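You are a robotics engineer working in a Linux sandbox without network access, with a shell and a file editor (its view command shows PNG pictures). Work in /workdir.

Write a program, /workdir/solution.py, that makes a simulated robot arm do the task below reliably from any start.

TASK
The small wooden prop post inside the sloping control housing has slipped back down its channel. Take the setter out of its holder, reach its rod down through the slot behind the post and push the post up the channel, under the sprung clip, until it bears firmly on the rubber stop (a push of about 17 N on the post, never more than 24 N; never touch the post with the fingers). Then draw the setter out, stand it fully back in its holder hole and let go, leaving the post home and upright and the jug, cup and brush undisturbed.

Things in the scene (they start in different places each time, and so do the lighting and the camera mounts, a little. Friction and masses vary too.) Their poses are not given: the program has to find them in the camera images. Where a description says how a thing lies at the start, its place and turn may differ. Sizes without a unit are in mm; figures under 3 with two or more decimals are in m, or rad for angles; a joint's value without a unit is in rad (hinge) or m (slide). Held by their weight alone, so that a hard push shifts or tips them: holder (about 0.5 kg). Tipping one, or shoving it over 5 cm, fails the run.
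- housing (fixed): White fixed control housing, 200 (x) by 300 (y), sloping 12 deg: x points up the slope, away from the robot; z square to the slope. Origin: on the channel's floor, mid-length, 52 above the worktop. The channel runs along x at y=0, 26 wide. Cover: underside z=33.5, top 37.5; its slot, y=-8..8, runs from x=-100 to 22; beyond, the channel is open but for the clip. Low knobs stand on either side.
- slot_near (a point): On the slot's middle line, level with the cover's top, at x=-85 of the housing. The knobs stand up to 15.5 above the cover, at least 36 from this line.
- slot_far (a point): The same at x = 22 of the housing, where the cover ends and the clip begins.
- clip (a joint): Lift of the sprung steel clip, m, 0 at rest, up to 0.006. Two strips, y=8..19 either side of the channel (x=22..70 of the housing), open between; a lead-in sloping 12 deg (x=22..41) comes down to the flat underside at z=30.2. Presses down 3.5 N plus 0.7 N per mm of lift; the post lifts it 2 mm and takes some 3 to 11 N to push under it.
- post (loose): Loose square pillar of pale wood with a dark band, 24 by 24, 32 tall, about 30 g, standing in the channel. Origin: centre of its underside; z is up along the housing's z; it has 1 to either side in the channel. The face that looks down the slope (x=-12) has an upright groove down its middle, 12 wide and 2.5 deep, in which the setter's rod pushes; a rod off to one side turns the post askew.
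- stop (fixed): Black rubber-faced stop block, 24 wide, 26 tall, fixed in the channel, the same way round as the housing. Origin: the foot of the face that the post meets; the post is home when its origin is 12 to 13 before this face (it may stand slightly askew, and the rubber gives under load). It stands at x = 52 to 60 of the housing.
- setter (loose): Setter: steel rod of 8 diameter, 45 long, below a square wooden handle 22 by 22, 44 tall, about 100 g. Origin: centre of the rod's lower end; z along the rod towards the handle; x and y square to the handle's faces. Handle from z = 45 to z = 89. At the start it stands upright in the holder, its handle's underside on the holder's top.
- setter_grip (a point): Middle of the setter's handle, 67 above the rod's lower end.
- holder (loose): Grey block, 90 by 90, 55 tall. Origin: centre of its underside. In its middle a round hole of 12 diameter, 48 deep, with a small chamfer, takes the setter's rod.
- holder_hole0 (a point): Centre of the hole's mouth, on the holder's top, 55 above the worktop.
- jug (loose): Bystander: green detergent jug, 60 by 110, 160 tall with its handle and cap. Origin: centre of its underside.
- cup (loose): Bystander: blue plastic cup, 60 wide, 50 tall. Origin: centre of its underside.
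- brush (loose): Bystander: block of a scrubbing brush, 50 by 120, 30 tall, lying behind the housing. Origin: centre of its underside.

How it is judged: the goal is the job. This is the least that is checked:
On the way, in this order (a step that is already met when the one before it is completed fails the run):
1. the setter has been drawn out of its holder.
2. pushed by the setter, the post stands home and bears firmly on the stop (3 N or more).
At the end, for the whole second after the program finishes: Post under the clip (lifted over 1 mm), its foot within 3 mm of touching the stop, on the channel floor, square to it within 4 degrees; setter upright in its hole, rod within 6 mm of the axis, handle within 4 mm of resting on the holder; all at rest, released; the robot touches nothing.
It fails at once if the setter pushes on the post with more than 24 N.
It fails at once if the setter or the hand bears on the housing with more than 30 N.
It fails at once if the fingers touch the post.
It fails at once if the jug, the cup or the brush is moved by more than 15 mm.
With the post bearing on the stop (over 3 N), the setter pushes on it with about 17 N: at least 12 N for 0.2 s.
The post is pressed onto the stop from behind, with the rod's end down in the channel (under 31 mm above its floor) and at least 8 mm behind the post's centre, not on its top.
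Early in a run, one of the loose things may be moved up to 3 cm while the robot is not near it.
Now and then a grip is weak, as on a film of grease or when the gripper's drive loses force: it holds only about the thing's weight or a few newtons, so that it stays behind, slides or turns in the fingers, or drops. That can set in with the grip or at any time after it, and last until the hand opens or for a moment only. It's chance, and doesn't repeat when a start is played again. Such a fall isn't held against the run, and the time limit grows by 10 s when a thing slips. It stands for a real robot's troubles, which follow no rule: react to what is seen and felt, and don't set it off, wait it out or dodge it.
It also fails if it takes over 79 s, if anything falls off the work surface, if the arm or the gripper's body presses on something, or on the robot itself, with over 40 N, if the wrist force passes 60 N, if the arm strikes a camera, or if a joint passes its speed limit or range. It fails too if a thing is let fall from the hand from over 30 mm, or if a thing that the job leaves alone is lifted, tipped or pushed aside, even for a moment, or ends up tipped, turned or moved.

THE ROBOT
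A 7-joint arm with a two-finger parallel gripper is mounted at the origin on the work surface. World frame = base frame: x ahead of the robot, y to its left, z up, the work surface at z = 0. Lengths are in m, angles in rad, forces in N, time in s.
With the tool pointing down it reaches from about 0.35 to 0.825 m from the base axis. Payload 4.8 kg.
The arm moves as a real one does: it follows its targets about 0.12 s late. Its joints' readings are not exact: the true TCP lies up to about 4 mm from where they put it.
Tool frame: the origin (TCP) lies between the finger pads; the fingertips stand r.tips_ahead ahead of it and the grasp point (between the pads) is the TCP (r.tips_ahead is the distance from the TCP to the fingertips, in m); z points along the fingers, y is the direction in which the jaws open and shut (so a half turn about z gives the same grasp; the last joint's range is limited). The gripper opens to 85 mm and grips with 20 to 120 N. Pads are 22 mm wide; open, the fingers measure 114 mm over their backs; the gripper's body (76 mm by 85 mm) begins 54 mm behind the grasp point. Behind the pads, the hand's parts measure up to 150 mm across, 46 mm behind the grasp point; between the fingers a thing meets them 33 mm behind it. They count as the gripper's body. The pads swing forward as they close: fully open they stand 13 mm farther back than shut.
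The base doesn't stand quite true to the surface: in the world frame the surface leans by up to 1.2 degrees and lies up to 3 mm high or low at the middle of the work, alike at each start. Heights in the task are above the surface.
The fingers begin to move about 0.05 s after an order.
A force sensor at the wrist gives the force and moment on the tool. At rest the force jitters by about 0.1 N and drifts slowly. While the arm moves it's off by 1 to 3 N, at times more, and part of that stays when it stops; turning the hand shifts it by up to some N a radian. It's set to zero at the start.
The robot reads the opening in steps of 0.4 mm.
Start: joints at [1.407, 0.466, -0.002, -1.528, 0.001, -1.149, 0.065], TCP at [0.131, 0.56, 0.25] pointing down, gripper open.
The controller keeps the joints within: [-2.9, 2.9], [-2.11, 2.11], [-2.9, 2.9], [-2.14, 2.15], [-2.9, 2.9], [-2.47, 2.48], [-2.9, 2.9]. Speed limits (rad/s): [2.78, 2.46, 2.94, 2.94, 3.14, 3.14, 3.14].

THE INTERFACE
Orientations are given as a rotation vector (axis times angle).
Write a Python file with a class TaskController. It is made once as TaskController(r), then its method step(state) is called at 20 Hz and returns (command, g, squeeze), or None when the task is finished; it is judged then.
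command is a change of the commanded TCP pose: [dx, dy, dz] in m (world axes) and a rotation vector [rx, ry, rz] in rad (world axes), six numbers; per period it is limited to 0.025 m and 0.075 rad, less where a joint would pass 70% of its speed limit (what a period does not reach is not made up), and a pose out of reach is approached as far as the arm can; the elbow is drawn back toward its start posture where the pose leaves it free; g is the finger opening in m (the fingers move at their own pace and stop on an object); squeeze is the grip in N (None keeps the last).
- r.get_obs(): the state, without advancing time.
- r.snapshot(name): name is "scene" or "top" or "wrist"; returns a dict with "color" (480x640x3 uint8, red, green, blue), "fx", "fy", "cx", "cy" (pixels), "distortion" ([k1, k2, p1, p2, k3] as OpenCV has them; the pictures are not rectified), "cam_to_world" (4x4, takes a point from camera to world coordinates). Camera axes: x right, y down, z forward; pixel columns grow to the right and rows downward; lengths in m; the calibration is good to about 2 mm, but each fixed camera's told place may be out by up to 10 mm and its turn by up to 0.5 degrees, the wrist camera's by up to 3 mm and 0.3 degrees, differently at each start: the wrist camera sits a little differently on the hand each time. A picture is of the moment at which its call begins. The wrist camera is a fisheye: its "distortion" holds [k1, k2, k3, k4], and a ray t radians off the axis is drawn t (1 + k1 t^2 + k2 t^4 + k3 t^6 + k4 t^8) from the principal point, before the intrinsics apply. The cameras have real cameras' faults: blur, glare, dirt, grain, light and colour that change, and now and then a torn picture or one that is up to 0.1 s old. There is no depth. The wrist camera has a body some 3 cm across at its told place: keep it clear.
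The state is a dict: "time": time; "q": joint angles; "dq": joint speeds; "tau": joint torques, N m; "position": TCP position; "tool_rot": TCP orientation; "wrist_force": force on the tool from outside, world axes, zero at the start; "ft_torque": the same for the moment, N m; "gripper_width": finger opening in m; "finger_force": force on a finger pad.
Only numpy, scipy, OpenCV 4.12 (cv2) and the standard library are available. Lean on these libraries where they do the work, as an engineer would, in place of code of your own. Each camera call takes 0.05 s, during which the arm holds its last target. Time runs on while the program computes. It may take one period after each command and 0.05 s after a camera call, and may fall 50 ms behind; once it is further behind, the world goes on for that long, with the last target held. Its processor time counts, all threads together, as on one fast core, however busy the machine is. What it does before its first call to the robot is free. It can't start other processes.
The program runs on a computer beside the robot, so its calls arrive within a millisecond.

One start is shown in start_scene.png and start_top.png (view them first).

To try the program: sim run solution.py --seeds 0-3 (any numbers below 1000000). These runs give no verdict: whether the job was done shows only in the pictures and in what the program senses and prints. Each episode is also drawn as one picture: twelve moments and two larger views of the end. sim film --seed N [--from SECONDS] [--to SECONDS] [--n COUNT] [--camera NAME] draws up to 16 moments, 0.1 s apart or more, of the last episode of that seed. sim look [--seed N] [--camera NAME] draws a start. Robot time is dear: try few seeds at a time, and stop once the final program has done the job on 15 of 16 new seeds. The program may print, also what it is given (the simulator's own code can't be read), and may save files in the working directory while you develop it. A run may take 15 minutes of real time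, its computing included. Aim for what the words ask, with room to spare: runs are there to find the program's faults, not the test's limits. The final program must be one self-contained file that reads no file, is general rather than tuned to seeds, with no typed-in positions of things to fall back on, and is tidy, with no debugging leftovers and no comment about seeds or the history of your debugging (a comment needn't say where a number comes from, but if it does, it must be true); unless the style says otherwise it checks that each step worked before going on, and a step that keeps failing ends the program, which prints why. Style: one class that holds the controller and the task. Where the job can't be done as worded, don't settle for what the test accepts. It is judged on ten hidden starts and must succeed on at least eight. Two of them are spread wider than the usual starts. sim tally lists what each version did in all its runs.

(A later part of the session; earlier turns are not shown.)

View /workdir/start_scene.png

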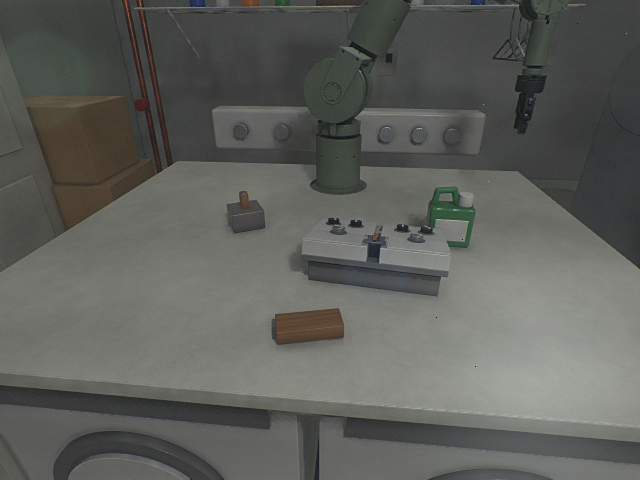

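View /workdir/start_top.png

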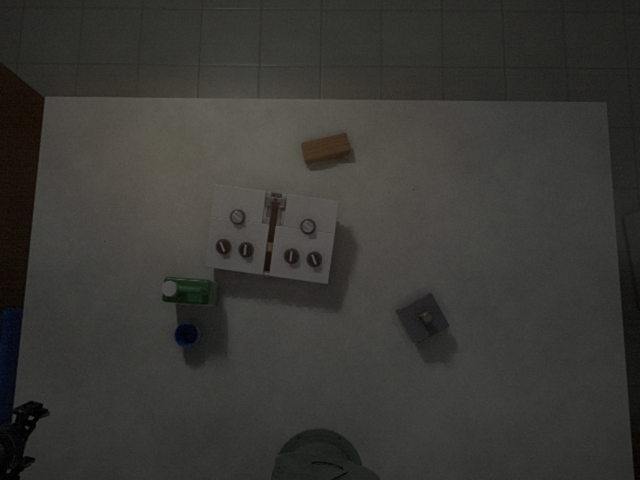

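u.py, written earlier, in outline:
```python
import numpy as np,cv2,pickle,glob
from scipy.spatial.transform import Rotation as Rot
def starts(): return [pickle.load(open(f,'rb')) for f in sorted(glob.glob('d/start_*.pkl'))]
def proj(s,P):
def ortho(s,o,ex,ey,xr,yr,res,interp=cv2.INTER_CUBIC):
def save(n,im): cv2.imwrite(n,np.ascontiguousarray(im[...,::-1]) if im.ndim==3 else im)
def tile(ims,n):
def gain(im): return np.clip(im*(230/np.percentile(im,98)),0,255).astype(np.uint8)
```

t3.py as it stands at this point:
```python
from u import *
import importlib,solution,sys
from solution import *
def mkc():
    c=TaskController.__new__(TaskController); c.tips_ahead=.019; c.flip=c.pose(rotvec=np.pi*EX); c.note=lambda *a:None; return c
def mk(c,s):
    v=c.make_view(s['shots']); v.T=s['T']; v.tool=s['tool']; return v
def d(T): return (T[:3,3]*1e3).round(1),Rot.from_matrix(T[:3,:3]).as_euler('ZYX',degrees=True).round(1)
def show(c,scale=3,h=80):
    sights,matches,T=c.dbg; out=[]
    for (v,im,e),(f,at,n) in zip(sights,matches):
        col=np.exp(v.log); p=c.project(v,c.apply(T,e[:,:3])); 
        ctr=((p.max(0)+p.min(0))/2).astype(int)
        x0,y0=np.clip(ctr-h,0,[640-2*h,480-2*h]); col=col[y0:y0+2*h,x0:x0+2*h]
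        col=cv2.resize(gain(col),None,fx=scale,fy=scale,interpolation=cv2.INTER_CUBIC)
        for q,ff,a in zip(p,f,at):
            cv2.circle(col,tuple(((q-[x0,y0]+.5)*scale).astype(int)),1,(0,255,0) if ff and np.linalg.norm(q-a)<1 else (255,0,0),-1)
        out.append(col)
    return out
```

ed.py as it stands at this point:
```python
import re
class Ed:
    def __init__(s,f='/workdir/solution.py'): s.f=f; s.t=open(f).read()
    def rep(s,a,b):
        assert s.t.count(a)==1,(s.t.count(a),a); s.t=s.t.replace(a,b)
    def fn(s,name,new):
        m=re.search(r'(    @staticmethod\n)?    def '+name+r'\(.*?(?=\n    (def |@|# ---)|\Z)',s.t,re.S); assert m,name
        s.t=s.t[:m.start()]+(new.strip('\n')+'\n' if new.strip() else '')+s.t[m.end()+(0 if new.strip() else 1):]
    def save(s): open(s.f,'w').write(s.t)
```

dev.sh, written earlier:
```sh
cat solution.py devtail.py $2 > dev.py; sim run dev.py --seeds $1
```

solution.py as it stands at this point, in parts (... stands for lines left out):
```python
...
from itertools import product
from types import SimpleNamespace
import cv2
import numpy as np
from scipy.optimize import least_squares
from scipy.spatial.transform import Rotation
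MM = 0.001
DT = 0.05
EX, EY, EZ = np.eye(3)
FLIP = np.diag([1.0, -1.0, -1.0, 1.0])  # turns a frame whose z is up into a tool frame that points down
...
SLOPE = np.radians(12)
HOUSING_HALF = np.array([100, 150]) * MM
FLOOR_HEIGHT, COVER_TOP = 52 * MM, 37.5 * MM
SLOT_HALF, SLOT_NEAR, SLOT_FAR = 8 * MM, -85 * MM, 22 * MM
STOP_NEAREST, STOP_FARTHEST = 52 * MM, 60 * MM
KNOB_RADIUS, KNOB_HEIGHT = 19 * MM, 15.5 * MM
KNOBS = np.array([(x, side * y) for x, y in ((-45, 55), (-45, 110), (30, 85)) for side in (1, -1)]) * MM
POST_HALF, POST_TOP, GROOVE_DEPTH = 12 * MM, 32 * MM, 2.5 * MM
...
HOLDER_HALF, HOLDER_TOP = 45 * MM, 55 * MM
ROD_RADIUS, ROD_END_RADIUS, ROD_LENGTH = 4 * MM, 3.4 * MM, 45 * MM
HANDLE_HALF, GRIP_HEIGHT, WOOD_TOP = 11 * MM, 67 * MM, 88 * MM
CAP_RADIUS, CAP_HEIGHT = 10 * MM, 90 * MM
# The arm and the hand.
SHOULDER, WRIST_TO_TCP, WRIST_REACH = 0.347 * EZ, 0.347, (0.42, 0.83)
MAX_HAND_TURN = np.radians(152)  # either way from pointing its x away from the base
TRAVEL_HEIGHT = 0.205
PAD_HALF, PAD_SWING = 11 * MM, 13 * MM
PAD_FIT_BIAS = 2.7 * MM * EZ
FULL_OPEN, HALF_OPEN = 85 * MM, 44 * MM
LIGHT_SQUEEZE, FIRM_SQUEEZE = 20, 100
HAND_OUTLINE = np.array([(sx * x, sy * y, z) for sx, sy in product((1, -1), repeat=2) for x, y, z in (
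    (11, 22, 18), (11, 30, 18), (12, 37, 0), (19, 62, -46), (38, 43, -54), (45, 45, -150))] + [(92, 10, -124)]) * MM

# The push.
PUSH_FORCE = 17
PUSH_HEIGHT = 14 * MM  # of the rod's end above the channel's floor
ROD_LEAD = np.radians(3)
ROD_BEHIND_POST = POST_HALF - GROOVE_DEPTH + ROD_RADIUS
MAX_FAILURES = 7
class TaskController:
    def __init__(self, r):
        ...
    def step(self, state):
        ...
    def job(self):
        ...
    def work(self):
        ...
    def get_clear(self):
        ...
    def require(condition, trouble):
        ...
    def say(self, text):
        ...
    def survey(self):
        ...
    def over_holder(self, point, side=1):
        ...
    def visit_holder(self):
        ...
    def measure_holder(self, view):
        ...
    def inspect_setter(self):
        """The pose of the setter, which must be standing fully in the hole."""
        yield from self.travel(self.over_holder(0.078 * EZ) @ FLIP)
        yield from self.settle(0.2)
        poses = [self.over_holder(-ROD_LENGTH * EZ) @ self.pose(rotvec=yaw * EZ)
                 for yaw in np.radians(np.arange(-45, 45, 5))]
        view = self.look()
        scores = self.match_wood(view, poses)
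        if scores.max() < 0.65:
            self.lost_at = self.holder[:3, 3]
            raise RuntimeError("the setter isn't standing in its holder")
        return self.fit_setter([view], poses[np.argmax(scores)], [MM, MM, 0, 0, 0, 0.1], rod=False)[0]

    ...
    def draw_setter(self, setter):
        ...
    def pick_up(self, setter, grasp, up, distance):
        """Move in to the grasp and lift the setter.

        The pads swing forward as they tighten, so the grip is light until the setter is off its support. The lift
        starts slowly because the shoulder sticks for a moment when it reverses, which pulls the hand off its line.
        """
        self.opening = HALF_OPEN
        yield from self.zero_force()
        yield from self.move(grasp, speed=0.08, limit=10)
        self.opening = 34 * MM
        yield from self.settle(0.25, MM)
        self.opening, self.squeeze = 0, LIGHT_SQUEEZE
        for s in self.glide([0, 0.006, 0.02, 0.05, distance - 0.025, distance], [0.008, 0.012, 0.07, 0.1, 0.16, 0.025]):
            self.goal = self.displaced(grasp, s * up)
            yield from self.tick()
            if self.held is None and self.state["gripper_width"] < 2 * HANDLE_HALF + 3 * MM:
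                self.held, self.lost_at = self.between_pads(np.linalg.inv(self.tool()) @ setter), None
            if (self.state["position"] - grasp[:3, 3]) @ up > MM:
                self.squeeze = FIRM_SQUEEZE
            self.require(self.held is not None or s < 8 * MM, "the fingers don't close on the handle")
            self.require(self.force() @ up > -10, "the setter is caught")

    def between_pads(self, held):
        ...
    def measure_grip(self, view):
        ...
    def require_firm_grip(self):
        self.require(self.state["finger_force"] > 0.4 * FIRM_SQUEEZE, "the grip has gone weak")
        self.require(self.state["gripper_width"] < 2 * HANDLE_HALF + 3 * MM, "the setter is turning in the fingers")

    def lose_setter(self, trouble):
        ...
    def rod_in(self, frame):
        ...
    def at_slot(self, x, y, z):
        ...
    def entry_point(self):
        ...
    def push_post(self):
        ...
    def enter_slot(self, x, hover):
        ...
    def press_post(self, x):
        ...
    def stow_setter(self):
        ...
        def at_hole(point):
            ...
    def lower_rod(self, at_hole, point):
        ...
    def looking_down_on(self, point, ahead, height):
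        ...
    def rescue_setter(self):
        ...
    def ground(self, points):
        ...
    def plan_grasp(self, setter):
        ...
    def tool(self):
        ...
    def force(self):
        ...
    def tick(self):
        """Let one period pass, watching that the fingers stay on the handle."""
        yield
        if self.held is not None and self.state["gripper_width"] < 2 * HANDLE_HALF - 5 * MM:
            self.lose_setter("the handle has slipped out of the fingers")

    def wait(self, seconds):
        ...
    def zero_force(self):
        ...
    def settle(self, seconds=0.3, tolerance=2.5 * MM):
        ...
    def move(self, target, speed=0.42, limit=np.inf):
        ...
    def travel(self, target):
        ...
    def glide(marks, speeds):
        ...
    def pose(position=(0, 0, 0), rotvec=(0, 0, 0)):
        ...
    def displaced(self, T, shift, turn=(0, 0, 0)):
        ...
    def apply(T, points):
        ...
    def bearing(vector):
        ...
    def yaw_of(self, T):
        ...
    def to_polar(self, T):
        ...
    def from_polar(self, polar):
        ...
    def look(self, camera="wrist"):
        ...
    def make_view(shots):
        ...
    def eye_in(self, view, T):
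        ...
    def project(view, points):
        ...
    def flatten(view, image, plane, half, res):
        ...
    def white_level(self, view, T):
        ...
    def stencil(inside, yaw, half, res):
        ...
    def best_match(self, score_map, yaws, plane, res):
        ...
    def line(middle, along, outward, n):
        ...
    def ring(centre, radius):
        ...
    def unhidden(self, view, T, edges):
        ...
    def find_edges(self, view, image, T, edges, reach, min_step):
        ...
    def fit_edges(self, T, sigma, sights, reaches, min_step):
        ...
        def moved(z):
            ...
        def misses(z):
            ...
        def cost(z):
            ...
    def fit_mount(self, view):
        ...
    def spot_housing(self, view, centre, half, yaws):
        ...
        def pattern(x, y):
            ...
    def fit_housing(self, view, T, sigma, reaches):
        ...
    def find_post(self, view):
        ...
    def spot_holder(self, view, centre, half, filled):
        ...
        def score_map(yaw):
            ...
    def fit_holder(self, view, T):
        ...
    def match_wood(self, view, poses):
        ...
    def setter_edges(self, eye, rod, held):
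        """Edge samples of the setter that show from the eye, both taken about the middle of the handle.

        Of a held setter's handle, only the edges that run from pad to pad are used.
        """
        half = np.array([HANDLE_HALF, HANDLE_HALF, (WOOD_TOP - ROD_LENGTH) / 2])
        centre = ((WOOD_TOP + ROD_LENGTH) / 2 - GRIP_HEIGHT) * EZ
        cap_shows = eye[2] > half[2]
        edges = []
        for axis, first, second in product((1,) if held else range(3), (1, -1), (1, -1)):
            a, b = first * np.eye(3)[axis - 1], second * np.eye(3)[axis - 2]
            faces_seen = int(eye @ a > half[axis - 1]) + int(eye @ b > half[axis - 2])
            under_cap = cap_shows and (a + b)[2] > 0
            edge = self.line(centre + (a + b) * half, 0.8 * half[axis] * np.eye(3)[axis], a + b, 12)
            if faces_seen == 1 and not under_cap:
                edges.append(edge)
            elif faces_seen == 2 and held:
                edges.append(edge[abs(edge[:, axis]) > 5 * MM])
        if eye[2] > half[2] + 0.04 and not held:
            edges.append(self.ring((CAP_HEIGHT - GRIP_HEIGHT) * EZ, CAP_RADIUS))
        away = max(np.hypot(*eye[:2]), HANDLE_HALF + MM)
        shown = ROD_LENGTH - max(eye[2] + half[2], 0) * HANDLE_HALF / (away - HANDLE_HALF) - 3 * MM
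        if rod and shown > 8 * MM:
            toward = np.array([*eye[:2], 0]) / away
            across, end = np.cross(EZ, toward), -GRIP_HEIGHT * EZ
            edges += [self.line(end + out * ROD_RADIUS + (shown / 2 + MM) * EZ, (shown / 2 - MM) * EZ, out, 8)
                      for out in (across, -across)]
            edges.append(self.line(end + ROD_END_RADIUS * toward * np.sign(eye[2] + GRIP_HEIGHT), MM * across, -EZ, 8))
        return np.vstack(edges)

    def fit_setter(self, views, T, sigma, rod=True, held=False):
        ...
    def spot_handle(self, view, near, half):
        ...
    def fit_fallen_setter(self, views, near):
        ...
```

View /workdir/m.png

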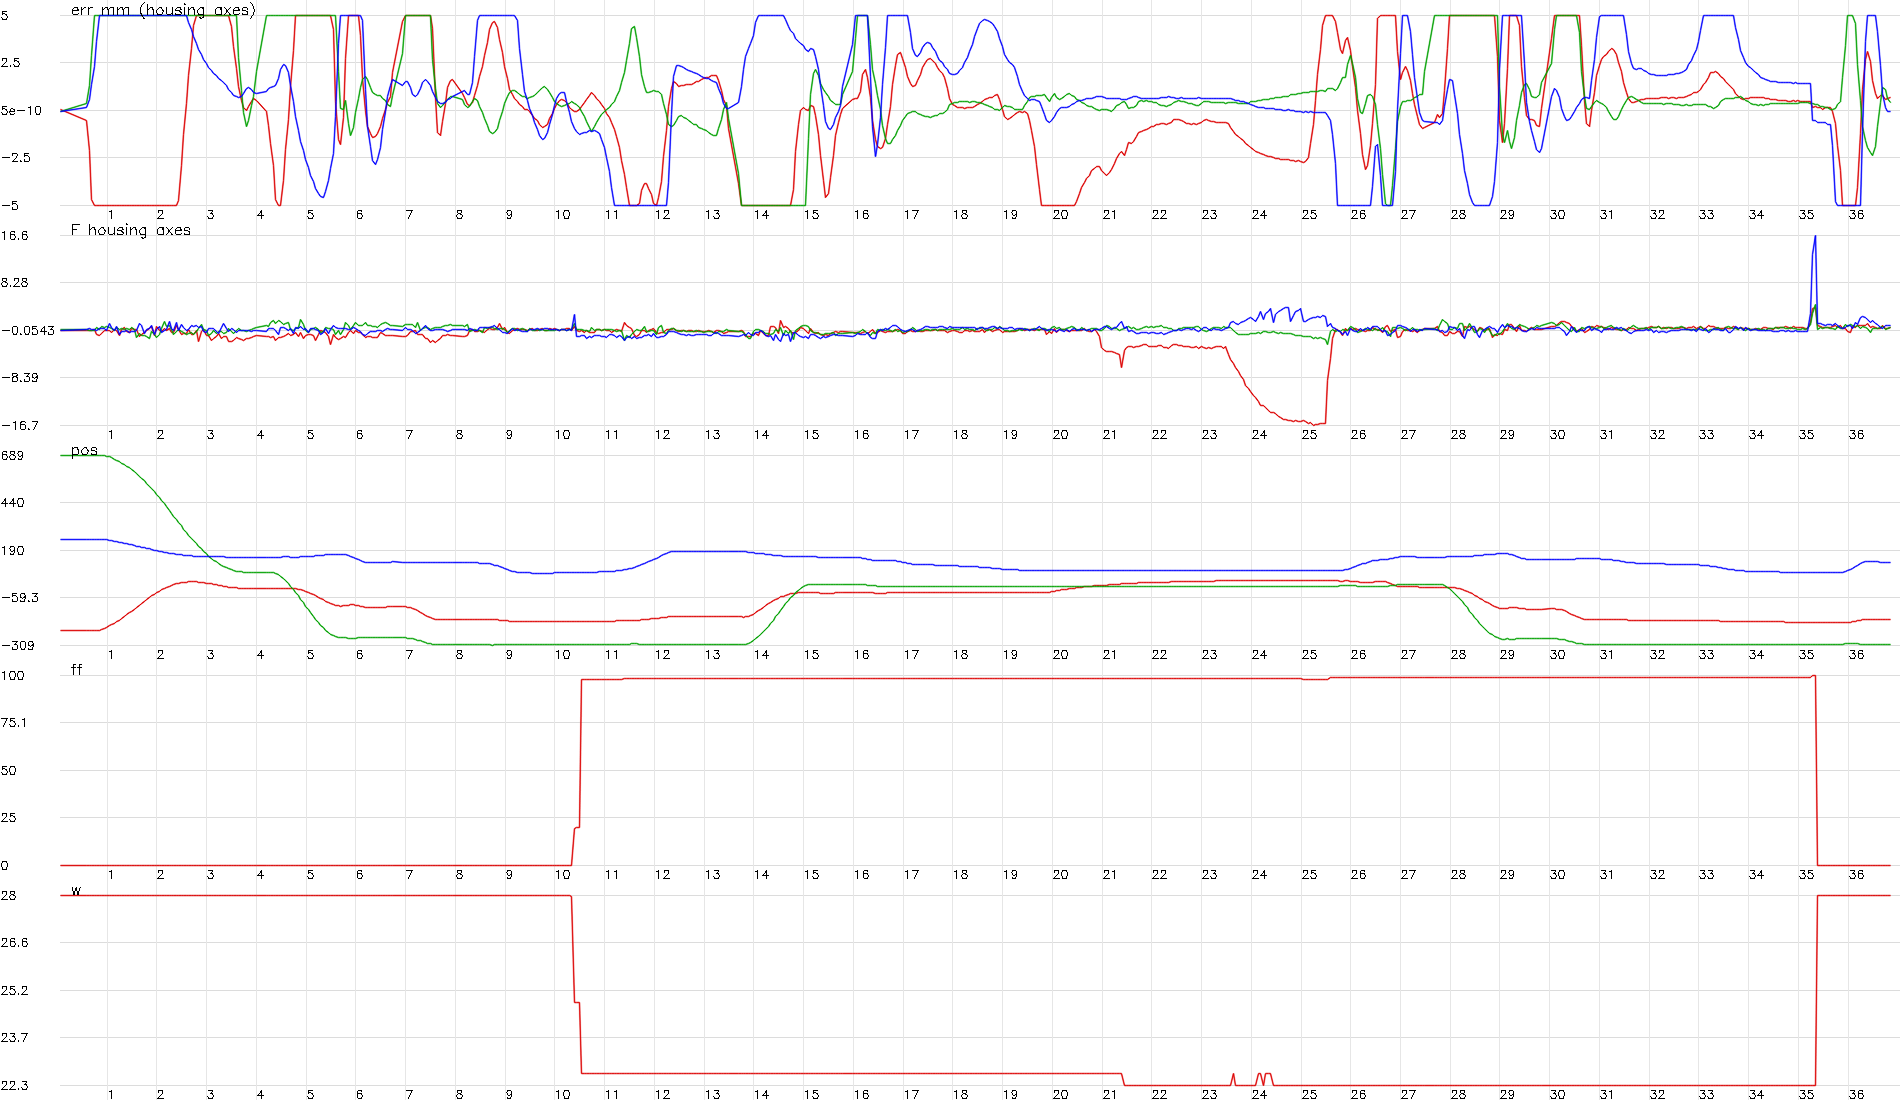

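```bash
cd /workdir; cat > t3.py <<'E'
from u import *
import sys,time
from solution import *
class C(TaskController):
    def __init__(c): c.r=SimpleNamespace(tips_ahead=.019)
    def fit_edges(c,T,sigma,sights,reaches,ms):
        o=super().fit_edges(T,sigma,sights,reaches,ms); sights=[s for s in sights if len(s[2])]
        c.dbg=(sights,[c.find_edges(v,i,o[0],e,reaches[-1],ms) for v,i,e in sights],o[0]); return o
def mk(c,s):
    v=c.make_view(s['shots']); v.T=s['T']; v.tool=s['tool']; return v
def d(T): return (T[:3,3]*1e3).round(1),Rot.from_matrix(T[:3,:3]).as_euler('ZYX',degrees=True).round(1)
def show(c,scale=3,h=80,txt=''):
    sights,matches,T=c.dbg; out=[]
    for (v,im,e),(f,at,n) in zip(sights,matches):
        col=v.color; p=c.project(v,c.apply(T,e[:,:3])); 
        ctr=((p.max(0)+p.min(0))/2).astype(int)
        x0,y0=np.clip(ctr-h,0,[640-2*h,480-2*h]); col=col[y0:y0+2*h,x0:x0+2*h]
        col=cv2.resize(gain(col),None,fx=scale,fy=scale,interpolation=cv2.INTER_CUBIC)
        for q,ff,a in zip(p,f,at):
            cv2.circle(col,tuple(((q-[x0,y0]+.5)*scale).astype(int)),1,(0,255,0) if ff and np.linalg.norm(q-a)<1 else (255,0,0),-1)
        cv2.putText(col,txt,(3,15),0,.5,(0,0,255))
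        out.append(col)
    return out
E
cat > t9.py <<'E'
from t3 import *
c=C(); ims=[]
for f in sorted(glob.glob('d/run_*')):
    l,sn=pickle.load(open(f,'rb'))
    for i,s in enumerate(sn[:-1]):
        if s['held'] is None and s['K'] is not None and s['tool'] is not None and np.linalg.norm(s['tool'][:2,3]-s['K'][:2,3])<.01 and sn[i+1]['held'] is not None:
            c.holder=sn[i+1]['K']; v=mk(c,s); B=c.holder@c.pose(-.045*EZ,(c.yaw_of(v.tool)-c.yaw_of(c.holder))*EZ)
            ys=np.arange(-45,45,3); poses=[B@c.pose(rotvec=np.radians(y)*EZ) for y in ys]; sc=c.match_wood(v,poses)
            S,sh=c.fit_setter([v],poses[np.argmax(sc)],[MM,MM,0,0,0,.1],rod=False)
            ims+=show(c,7,22,f'{ys[np.argmax(sc)]} {np.degrees(c.yaw_of(np.linalg.inv(B)@S)):.0f} {sh:.2f}')
save('m.png',tile(ims,6))
E
python3 t9.py
```

View /workdir/m.png

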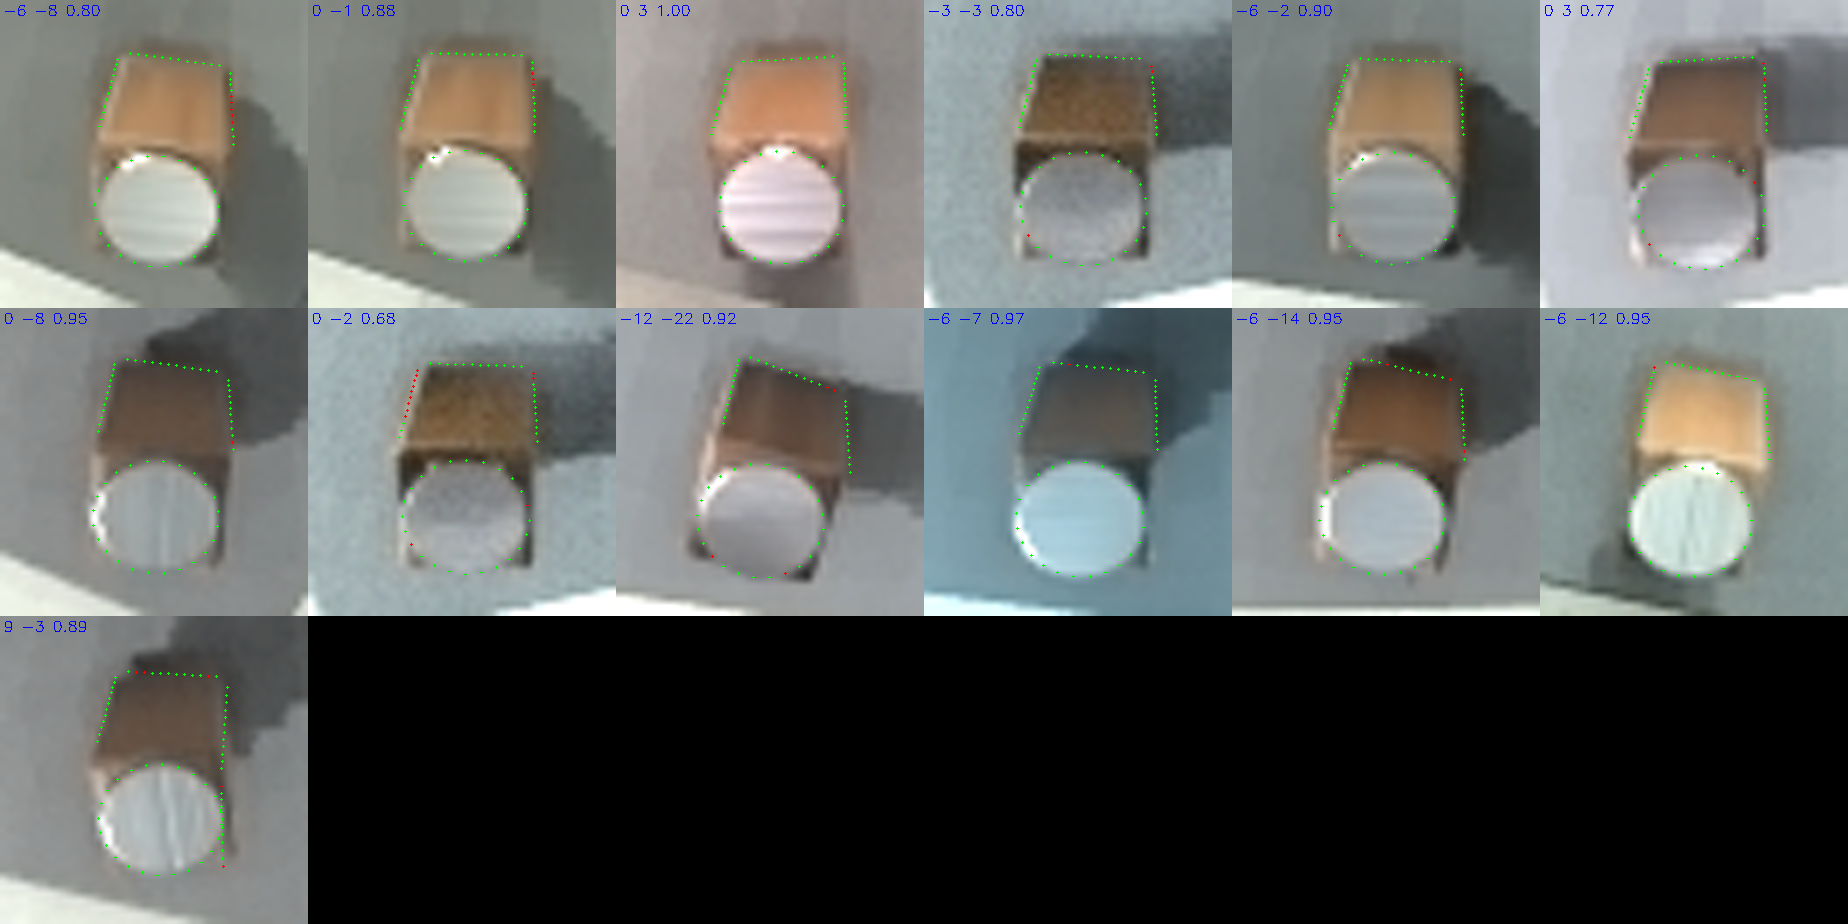

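```bash
cd /workdir; python3 - <<'E'
from ed import *
e=Ed()
e.rep('''            elif faces_seen == 2 and held:''','''            elif under_cap and (faces_seen == 2 or not held) or held and faces_seen == 2:''')
e.save()
E
sed -i 's/\[MM,MM,0,0,0,.1\]/[MM,MM,0,0,0,float(sys.argv[1])]/; s/^            ims+=/            print(ys[np.argmax(sc)],round(np.degrees(c.yaw_of(np.linalg.inv(B)@S))),(np.linalg.inv(B)@S)[:2,3].round(4)*1e3,end=" | "); ims+=/' t9.py; python3 t9.py .1; echo; python3 t9.py .02
```

View /workdir/m.png

```text
-6 -8 [-0.4  0.7] | 0 -1 [-0.5  0.7] | 0 3 [-0.8  0.4] | -3 -3 [-0.6  0.4] | -6 -2 [-0.1  0.6] | 0 4 [-1.6 -0.3] | 0 -5 [-1.6  0.3] | 0 -1 [-0.5  0.2] | -12 -20 [-1.2  1.1] | -6 -5 [-0.9  0.3] | -6 -14 [-0.8  0.5] | -6 -12 [-0.3  0.4] | 9 -2 [-1.7  0.4] | 
-6 -7 [-0.4  0.7] | 0 0 [-0.5  0.5] | 0 1 [-0.8  0.6] | -3 -3 [-0.6  0.4] | -6 -5 [0.2 0.8] | 0 1 [-1.7  0.2] | 0 -2 [-1.6  0.1] | 0 0 [-0.5  0.2] | -12 -15 [-1.   0.8] | -6 -5 [-0.9  0.4] | -6 -8 [-0.9 -0. ] | -6 -8 [-0.3  0.1] | 9 7 [-1.8 -0.1] |
```

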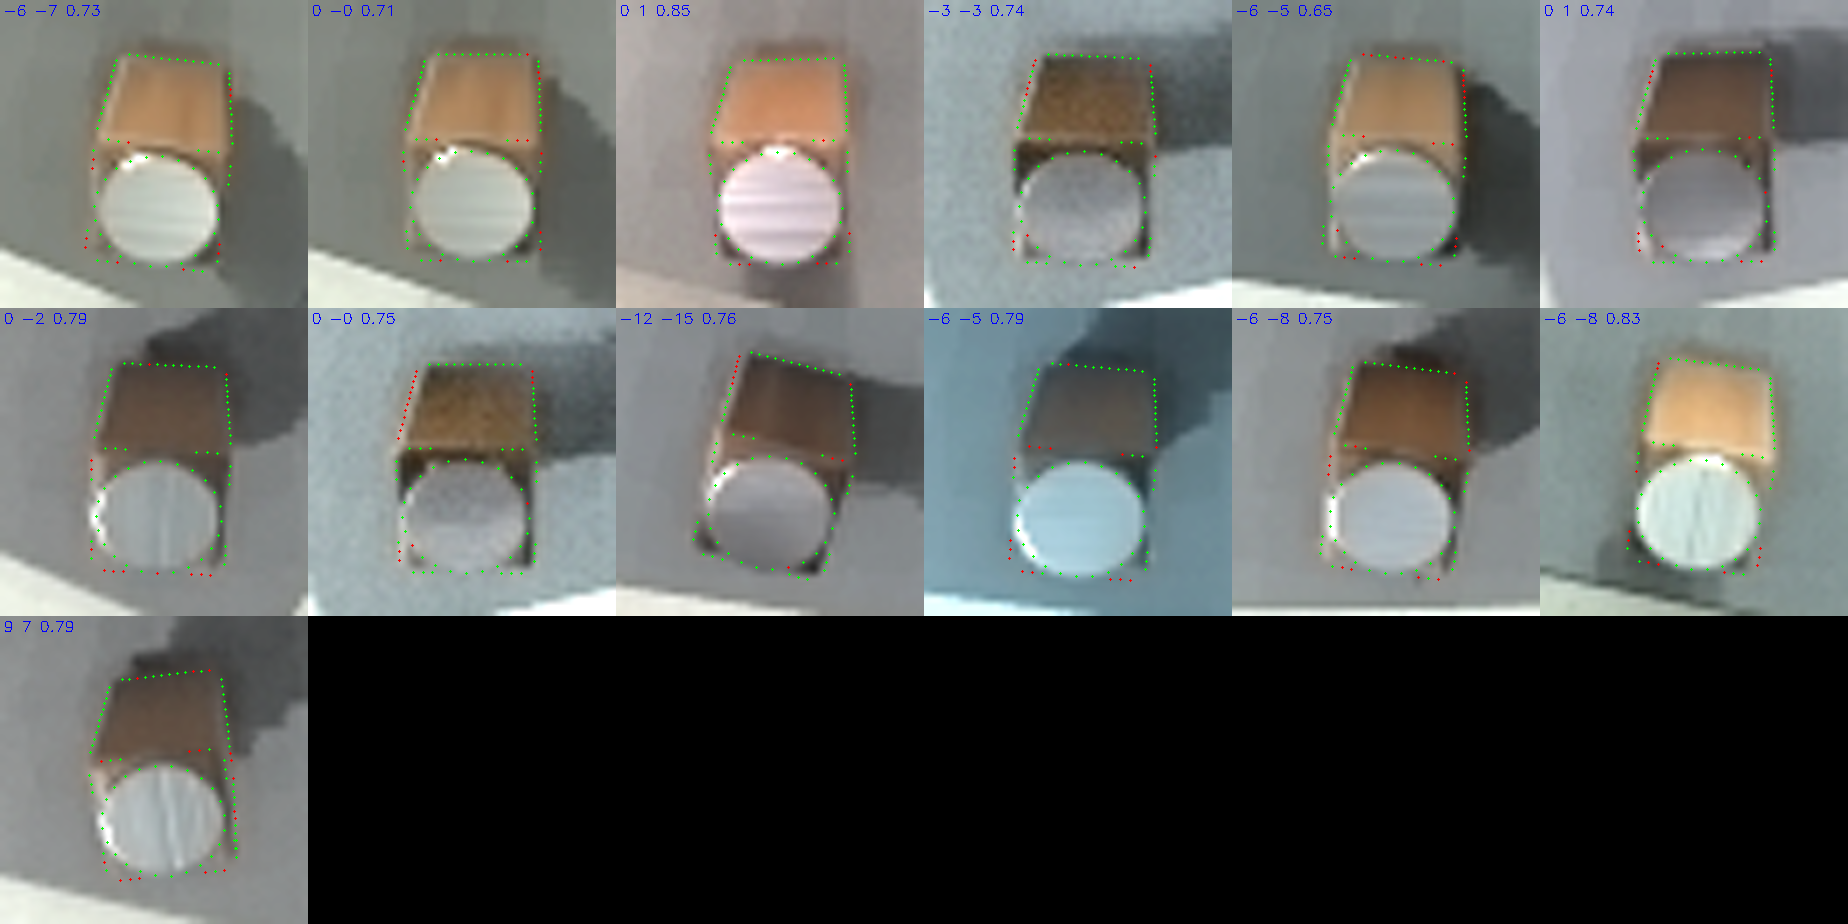

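```bash
cd /workdir; python3 - <<'E'
from ed import *
e=Ed()
e.rep('''            elif under_cap and (faces_seen == 2 or not held) or held and faces_seen == 2:''','''            elif faces_seen == 2 and held:''')
e.rep("[MM, MM, 0, 0, 0, 0.1], rod=False","[MM, MM, 0, 0, 0, 0.02], rod=False")
e.rep("np.arange(-45, 45, 5)","np.arange(-45, 45, 3)")
e.rep('''            if self.held is None and self.state["gripper_width"] < 2 * HANDLE_HALF + 3 * MM:
''','''            if self.held is None and self.state["gripper_width"] < WIDEST_GRIP:
''')
e.rep('''self.state["gripper_width"] < 2 * HANDLE_HALF + 3 * MM, "the setter is turning''','''self.state["gripper_width"] < WIDEST_GRIP, "the setter is turning''')
e.rep('''self.state["gripper_width"] < 2 * HANDLE_HALF - 5 * MM:''','''self.state["gripper_width"] < NARROWEST_GRIP:''')
e.rep("LIGHT_SQUEEZE,  FIRM".replace("  "," ")+"_SQUEEZE = 20, 100","NARROWEST_GRIP, WIDEST_GRIP = 17 * MM, 27 * MM  # with the handle between the pads\nLIGHT_SQUEEZE, FIRM_SQUEEZE = 20, 100")
e.save()
E
cat > mkdrop.sh <<'E'
# usage: mkdrop.sh "cond" ticks width
cat > drop.py <<X
    def meddle(s,st,out):
        if not hasattr(s,'_d') and s.held is not None:
            h=s.rod_in(s.housing); k=s.rod_in(s.holder); dk=np.hypot(*k[:2]); home=s.post_home
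            if $1: s._d=$2; s.note('*** emulated slip at',h*1e3,k*1e3)
        if getattr(s,'_d',0)>0: s._d-=1; return out[0],$3,out[2]
        return out
X
E
sh mkdrop.sh "dk>0.09 and not home" 8 0.026; sh dev.sh 12-14 drop.py
```

```text
seed 12: stopped at 79.00 s: out of time (79.0 s, 0.27 s of it while the program computed)
  peaks (forces smoothed over 0.04 s; joint_speed as a share of its limit): {'wrist_N': 10.03, 'joint_speed': 0.22}
  printed:
    /workdir/d/run_70365807.pkl
      4.4 housing [601.7 -63.6  57.3] [ -9.  -11.8   0.1] 1.0
      6.7 holder [516. 186.  55.] [78.  0.  0.] [0.54, 0.62]
      7.4 holder [518.8 180.2  70.3] [82.7  0.1 -0.1] [0.56, 0.69]
      8.6 standing [ -0.4  -0.7 -45. ] [-8.9  0.   0. ] 0.95 0.53
     13.6 held [  0.4  -0.  -74.2] [-0.  0. -0.] moved 4.06 0.95 [0.53, 0.83] 97.7
     13.6 s  trouble: the setter has slipped in the fingers
     15.2 held [  0.4  -0.  -74.2] [-0.  -0.1 -0. ] moved 0.0 0.95 [0.79, 0.81] 97.71
     15.2 holder [516.8 178.5  75.8] [82.6  0.1 -0.1] [0.71, 0.6]
     20.9 depth 46.79 [  0.   0. -48.] [-0.31  0.61  0.16]
     22.4 standing [  1.4  -1.  -45. ] [-5.2  0.   0. ] 0.88 0.58
     26.7 held [ -0.4   0.  -75.7] [-0.   0.5 -0. ] moved 6.19 0.93 [0.58, 0.71] 95.39
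     26.7 s  trouble: the setter has slipped in the fingers
     28.3 held [ -0.4   0.  -75.7] [-0.   0.4 -0. ] moved 0.06 0.94 [0.69, 0.69] 95.45
     28.3 holder [515.  177.8  76. ] [82.3  0.1 -0. ] [0.64, 0.61]
     34.0 depth 46.87 [  0.   0. -48.] [ 0.12  0.13 -0.03]
     35.5 standing [ -0.   -0.6 -45. ] [2.8 0.  0. ] 0.93 0.56
     39.7 held [  0.2   0.  -75. ] [0.  0.4 0. ] moved 5.58 0.94 [0.56, 0.93] 96.48
     39.7 s  trouble: the setter has slipped in the fingers
     41.3 held [  0.2   0.  -75. ] [ 0.   0.4 -0. ] moved 0.01 0.94 [0.74, 0.74] 96.64
     41.3 holder [514.  177.1  76.1] [82.1  0.   0. ] [0.66, 0.59]
     47.1 depth 46.87 [  0.   0. -48.] [-0.26  0.44  0.01]
     48.6 standing [  0.1  -0.6 -45. ] [0.8 0.  0. ] 0.93 0.63
     52.8 held [  0.1   0.  -74.6] [-0.   0.2  0. ] moved 5.12 0.94 [0.63, 0.81] 96.93
     52.8 s  trouble: the setter has slipped in the fingers
     54.4 held [  0.2   0.  -74.6] [-0.   0.1  0. ] moved 0.12 0.95 [0.71, 0.69] 96.95
     54.4 holder [513.7 177.8  76.6] [82.4 -0.   0.1] [0.68, 0.6]
     60.1 depth 46.89 [  0.   0. -48.] [-0.01  0.65 -0.17]
     61.6 standing [  0.1  -0.4 -45. ] [-2.2  0.   0. ] 0.93 0.63
     66.0 held [  0.1  -0.  -74.3] [0.  0.1 0. ] moved 4.76 0.94 [0.63, 0.69] 95.67
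     66.0 s  trouble: the setter has slipped in the fingers
     67.6 held [  0.2  -0.  -74.3] [ 0.  -0.2  0. ] moved 0.05 0.95 [0.67, 0.67] 95.59
     67.6 holder [512.8 177.7  75.4] [82.7  0.1  0. ] [0.66, 0.68]
     73.4 depth 46.84 [  0.   0. -48.] [-0.1   0.89 -0.24]
     74.9 standing [ -1.   -0.6 -45. ] [0.9 0.  0. ] 0.95 0.65
seed 13: ran (49.68 s, 1.03 s of it while the program computed)
  peaks (forces smoothed over 0.04 s; joint_speed as a share of its limit): {'wrist_N': 3.42, 'joint_speed': 0.31}
  printed:
    /workdir/d/run_70365162.pkl
      4.4 housing [581.4  84.7  56.4] [ -6.6 -11.7  -0.2] 1.0
      6.9 holder [378.4 352.4  60.1] [ 0.1  0.1 -0.2] [0.55, 0.89]
      7.9 standing [ -0.5   0.5 -45. ] [-20.   0.   0.] 0.96 0.75
     12.9 held [  2.2   0.  -68.2] [ 0.  -0.8  0. ] moved 0.62 0.94 [0.76, 0.79] 97.81
     13.6 *** emulated slip at [-149.34  178.7   110.64] [ 56.06 -70.66  73.69]
     14.2 s  trouble: the handle has slipped out of the fingers
     18.8 fallen [451.23 152.77  17.12] axis [-0.39  0.92  0.03] x [ 0.03 -0.02  1.  ]
     18.8 s  trouble: the hand can't get at the fallen setter
     24.4 fallen [450.17 153.42  26.07] axis [ 0.4  -0.91  0.05] x [-0.05  0.03  1.  ]
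     24.4 s  trouble: the hand can't get at the fallen setter
     30.0 fallen [450.21 152.06  20.53] axis [ 0.4  -0.91 -0.13] x [ 0.04 -0.12  0.99]
     30.0 s  trouble: the hand can't get at the fallen setter
     35.6 fallen [451.35 152.76  16.09] axis [-0.39  0.92  0.04] x [ 0.03 -0.03  1.  ]
     35.6 s  trouble: the hand can't get at the fallen setter
     41.2 fallen [450.97 152.46  17.32] axis [ 0.42 -0.88 -0.21] x [ 0.1  -0.19  0.98]
     41.2 s  trouble: the hand can't get at the fallen setter
     46.8 fallen [451.06 152.89  17.23] axis [-0.38  0.92  0.02] x [ 0.02 -0.01  1.  ]
     46.8 s  trouble: the hand can't get at the fallen setter
     48.4 s  giving up after 7 failed steps
seed 14: ran (48.53 s, 1.03 s of it while the program computed)
  peaks (forces smoothed over 0.04 s; joint_speed as a share of its limit): {'wrist_N': 2.47, 'joint_speed': 0.29}
  printed:
    /workdir/d/run_70365058.pkl
      4.0 housing [514.4 -89.4  57.7] [ 10.5 -11.7   0. ] 1.0
      7.1 holder [415.3 362.4  59.8] [ 5.8  0.  -0.1] [0.56, 0.82]
      8.2 standing [ -0.6   0.3 -45. ] [-34.3   0.    0. ] 0.96 0.72
     13.9 held [  0.1   0.  -69.7] [ 0.   0.9 -0. ] moved 0.06 0.95 [0.95, 0.95] 97.65
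     14.7 *** emulated slip at [ 27.08 369.76  67.48] [ 35.43 -90.07  69.62]
     15.3 s  trouble: the handle has slipped out of the fingers
     19.3 fallen [494.81  76.36  45.33] axis [ 0.01 -0.95  0.32] x [-0.03  0.32  0.95]
     19.3 s  trouble: the hand can't get at the fallen setter
     24.5 fallen [492.72  76.41  53.39] axis [ 0.1  -0.88  0.47] x [-0.24  0.44  0.87]
     24.5 s  trouble: the hand can't get at the fallen setter
     29.7 fallen [495.12  77.89  49.25] axis [ 0.02 -0.89  0.46] x [0.   0.46 0.89]
     29.7 s  trouble: the hand can't get at the fallen setter
     35.0 fallen [494.8   77.78  46.6 ] axis [ 0.01 -0.89  0.45] x [-0.02  0.45  0.89]
     35.0 s  trouble: the hand can't get at the fallen setter
     40.3 fallen [493.16  78.16  40.22] axis [-0.03 -0.9   0.43] x [-0.18  0.42  0.89]
     40.3 s  trouble: the hand can't get at the fallen setter
     45.6 fallen [492.45  75.71  39.66] axis [-0.02 -0.98  0.2 ] x [-0.09  0.2   0.98]
     45.6 s  trouble: the hand can't get at the fallen setter
     47.2 s  giving up after 7 failed steps
seed 12 drawn, picture: /workdir/pics/film_30_12.png
seed 13 drawn, picture: /workdir/pics/film_30_13.png
seed 14 drawn, picture: /workdir/pics/film_30_14.png
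3 run
```

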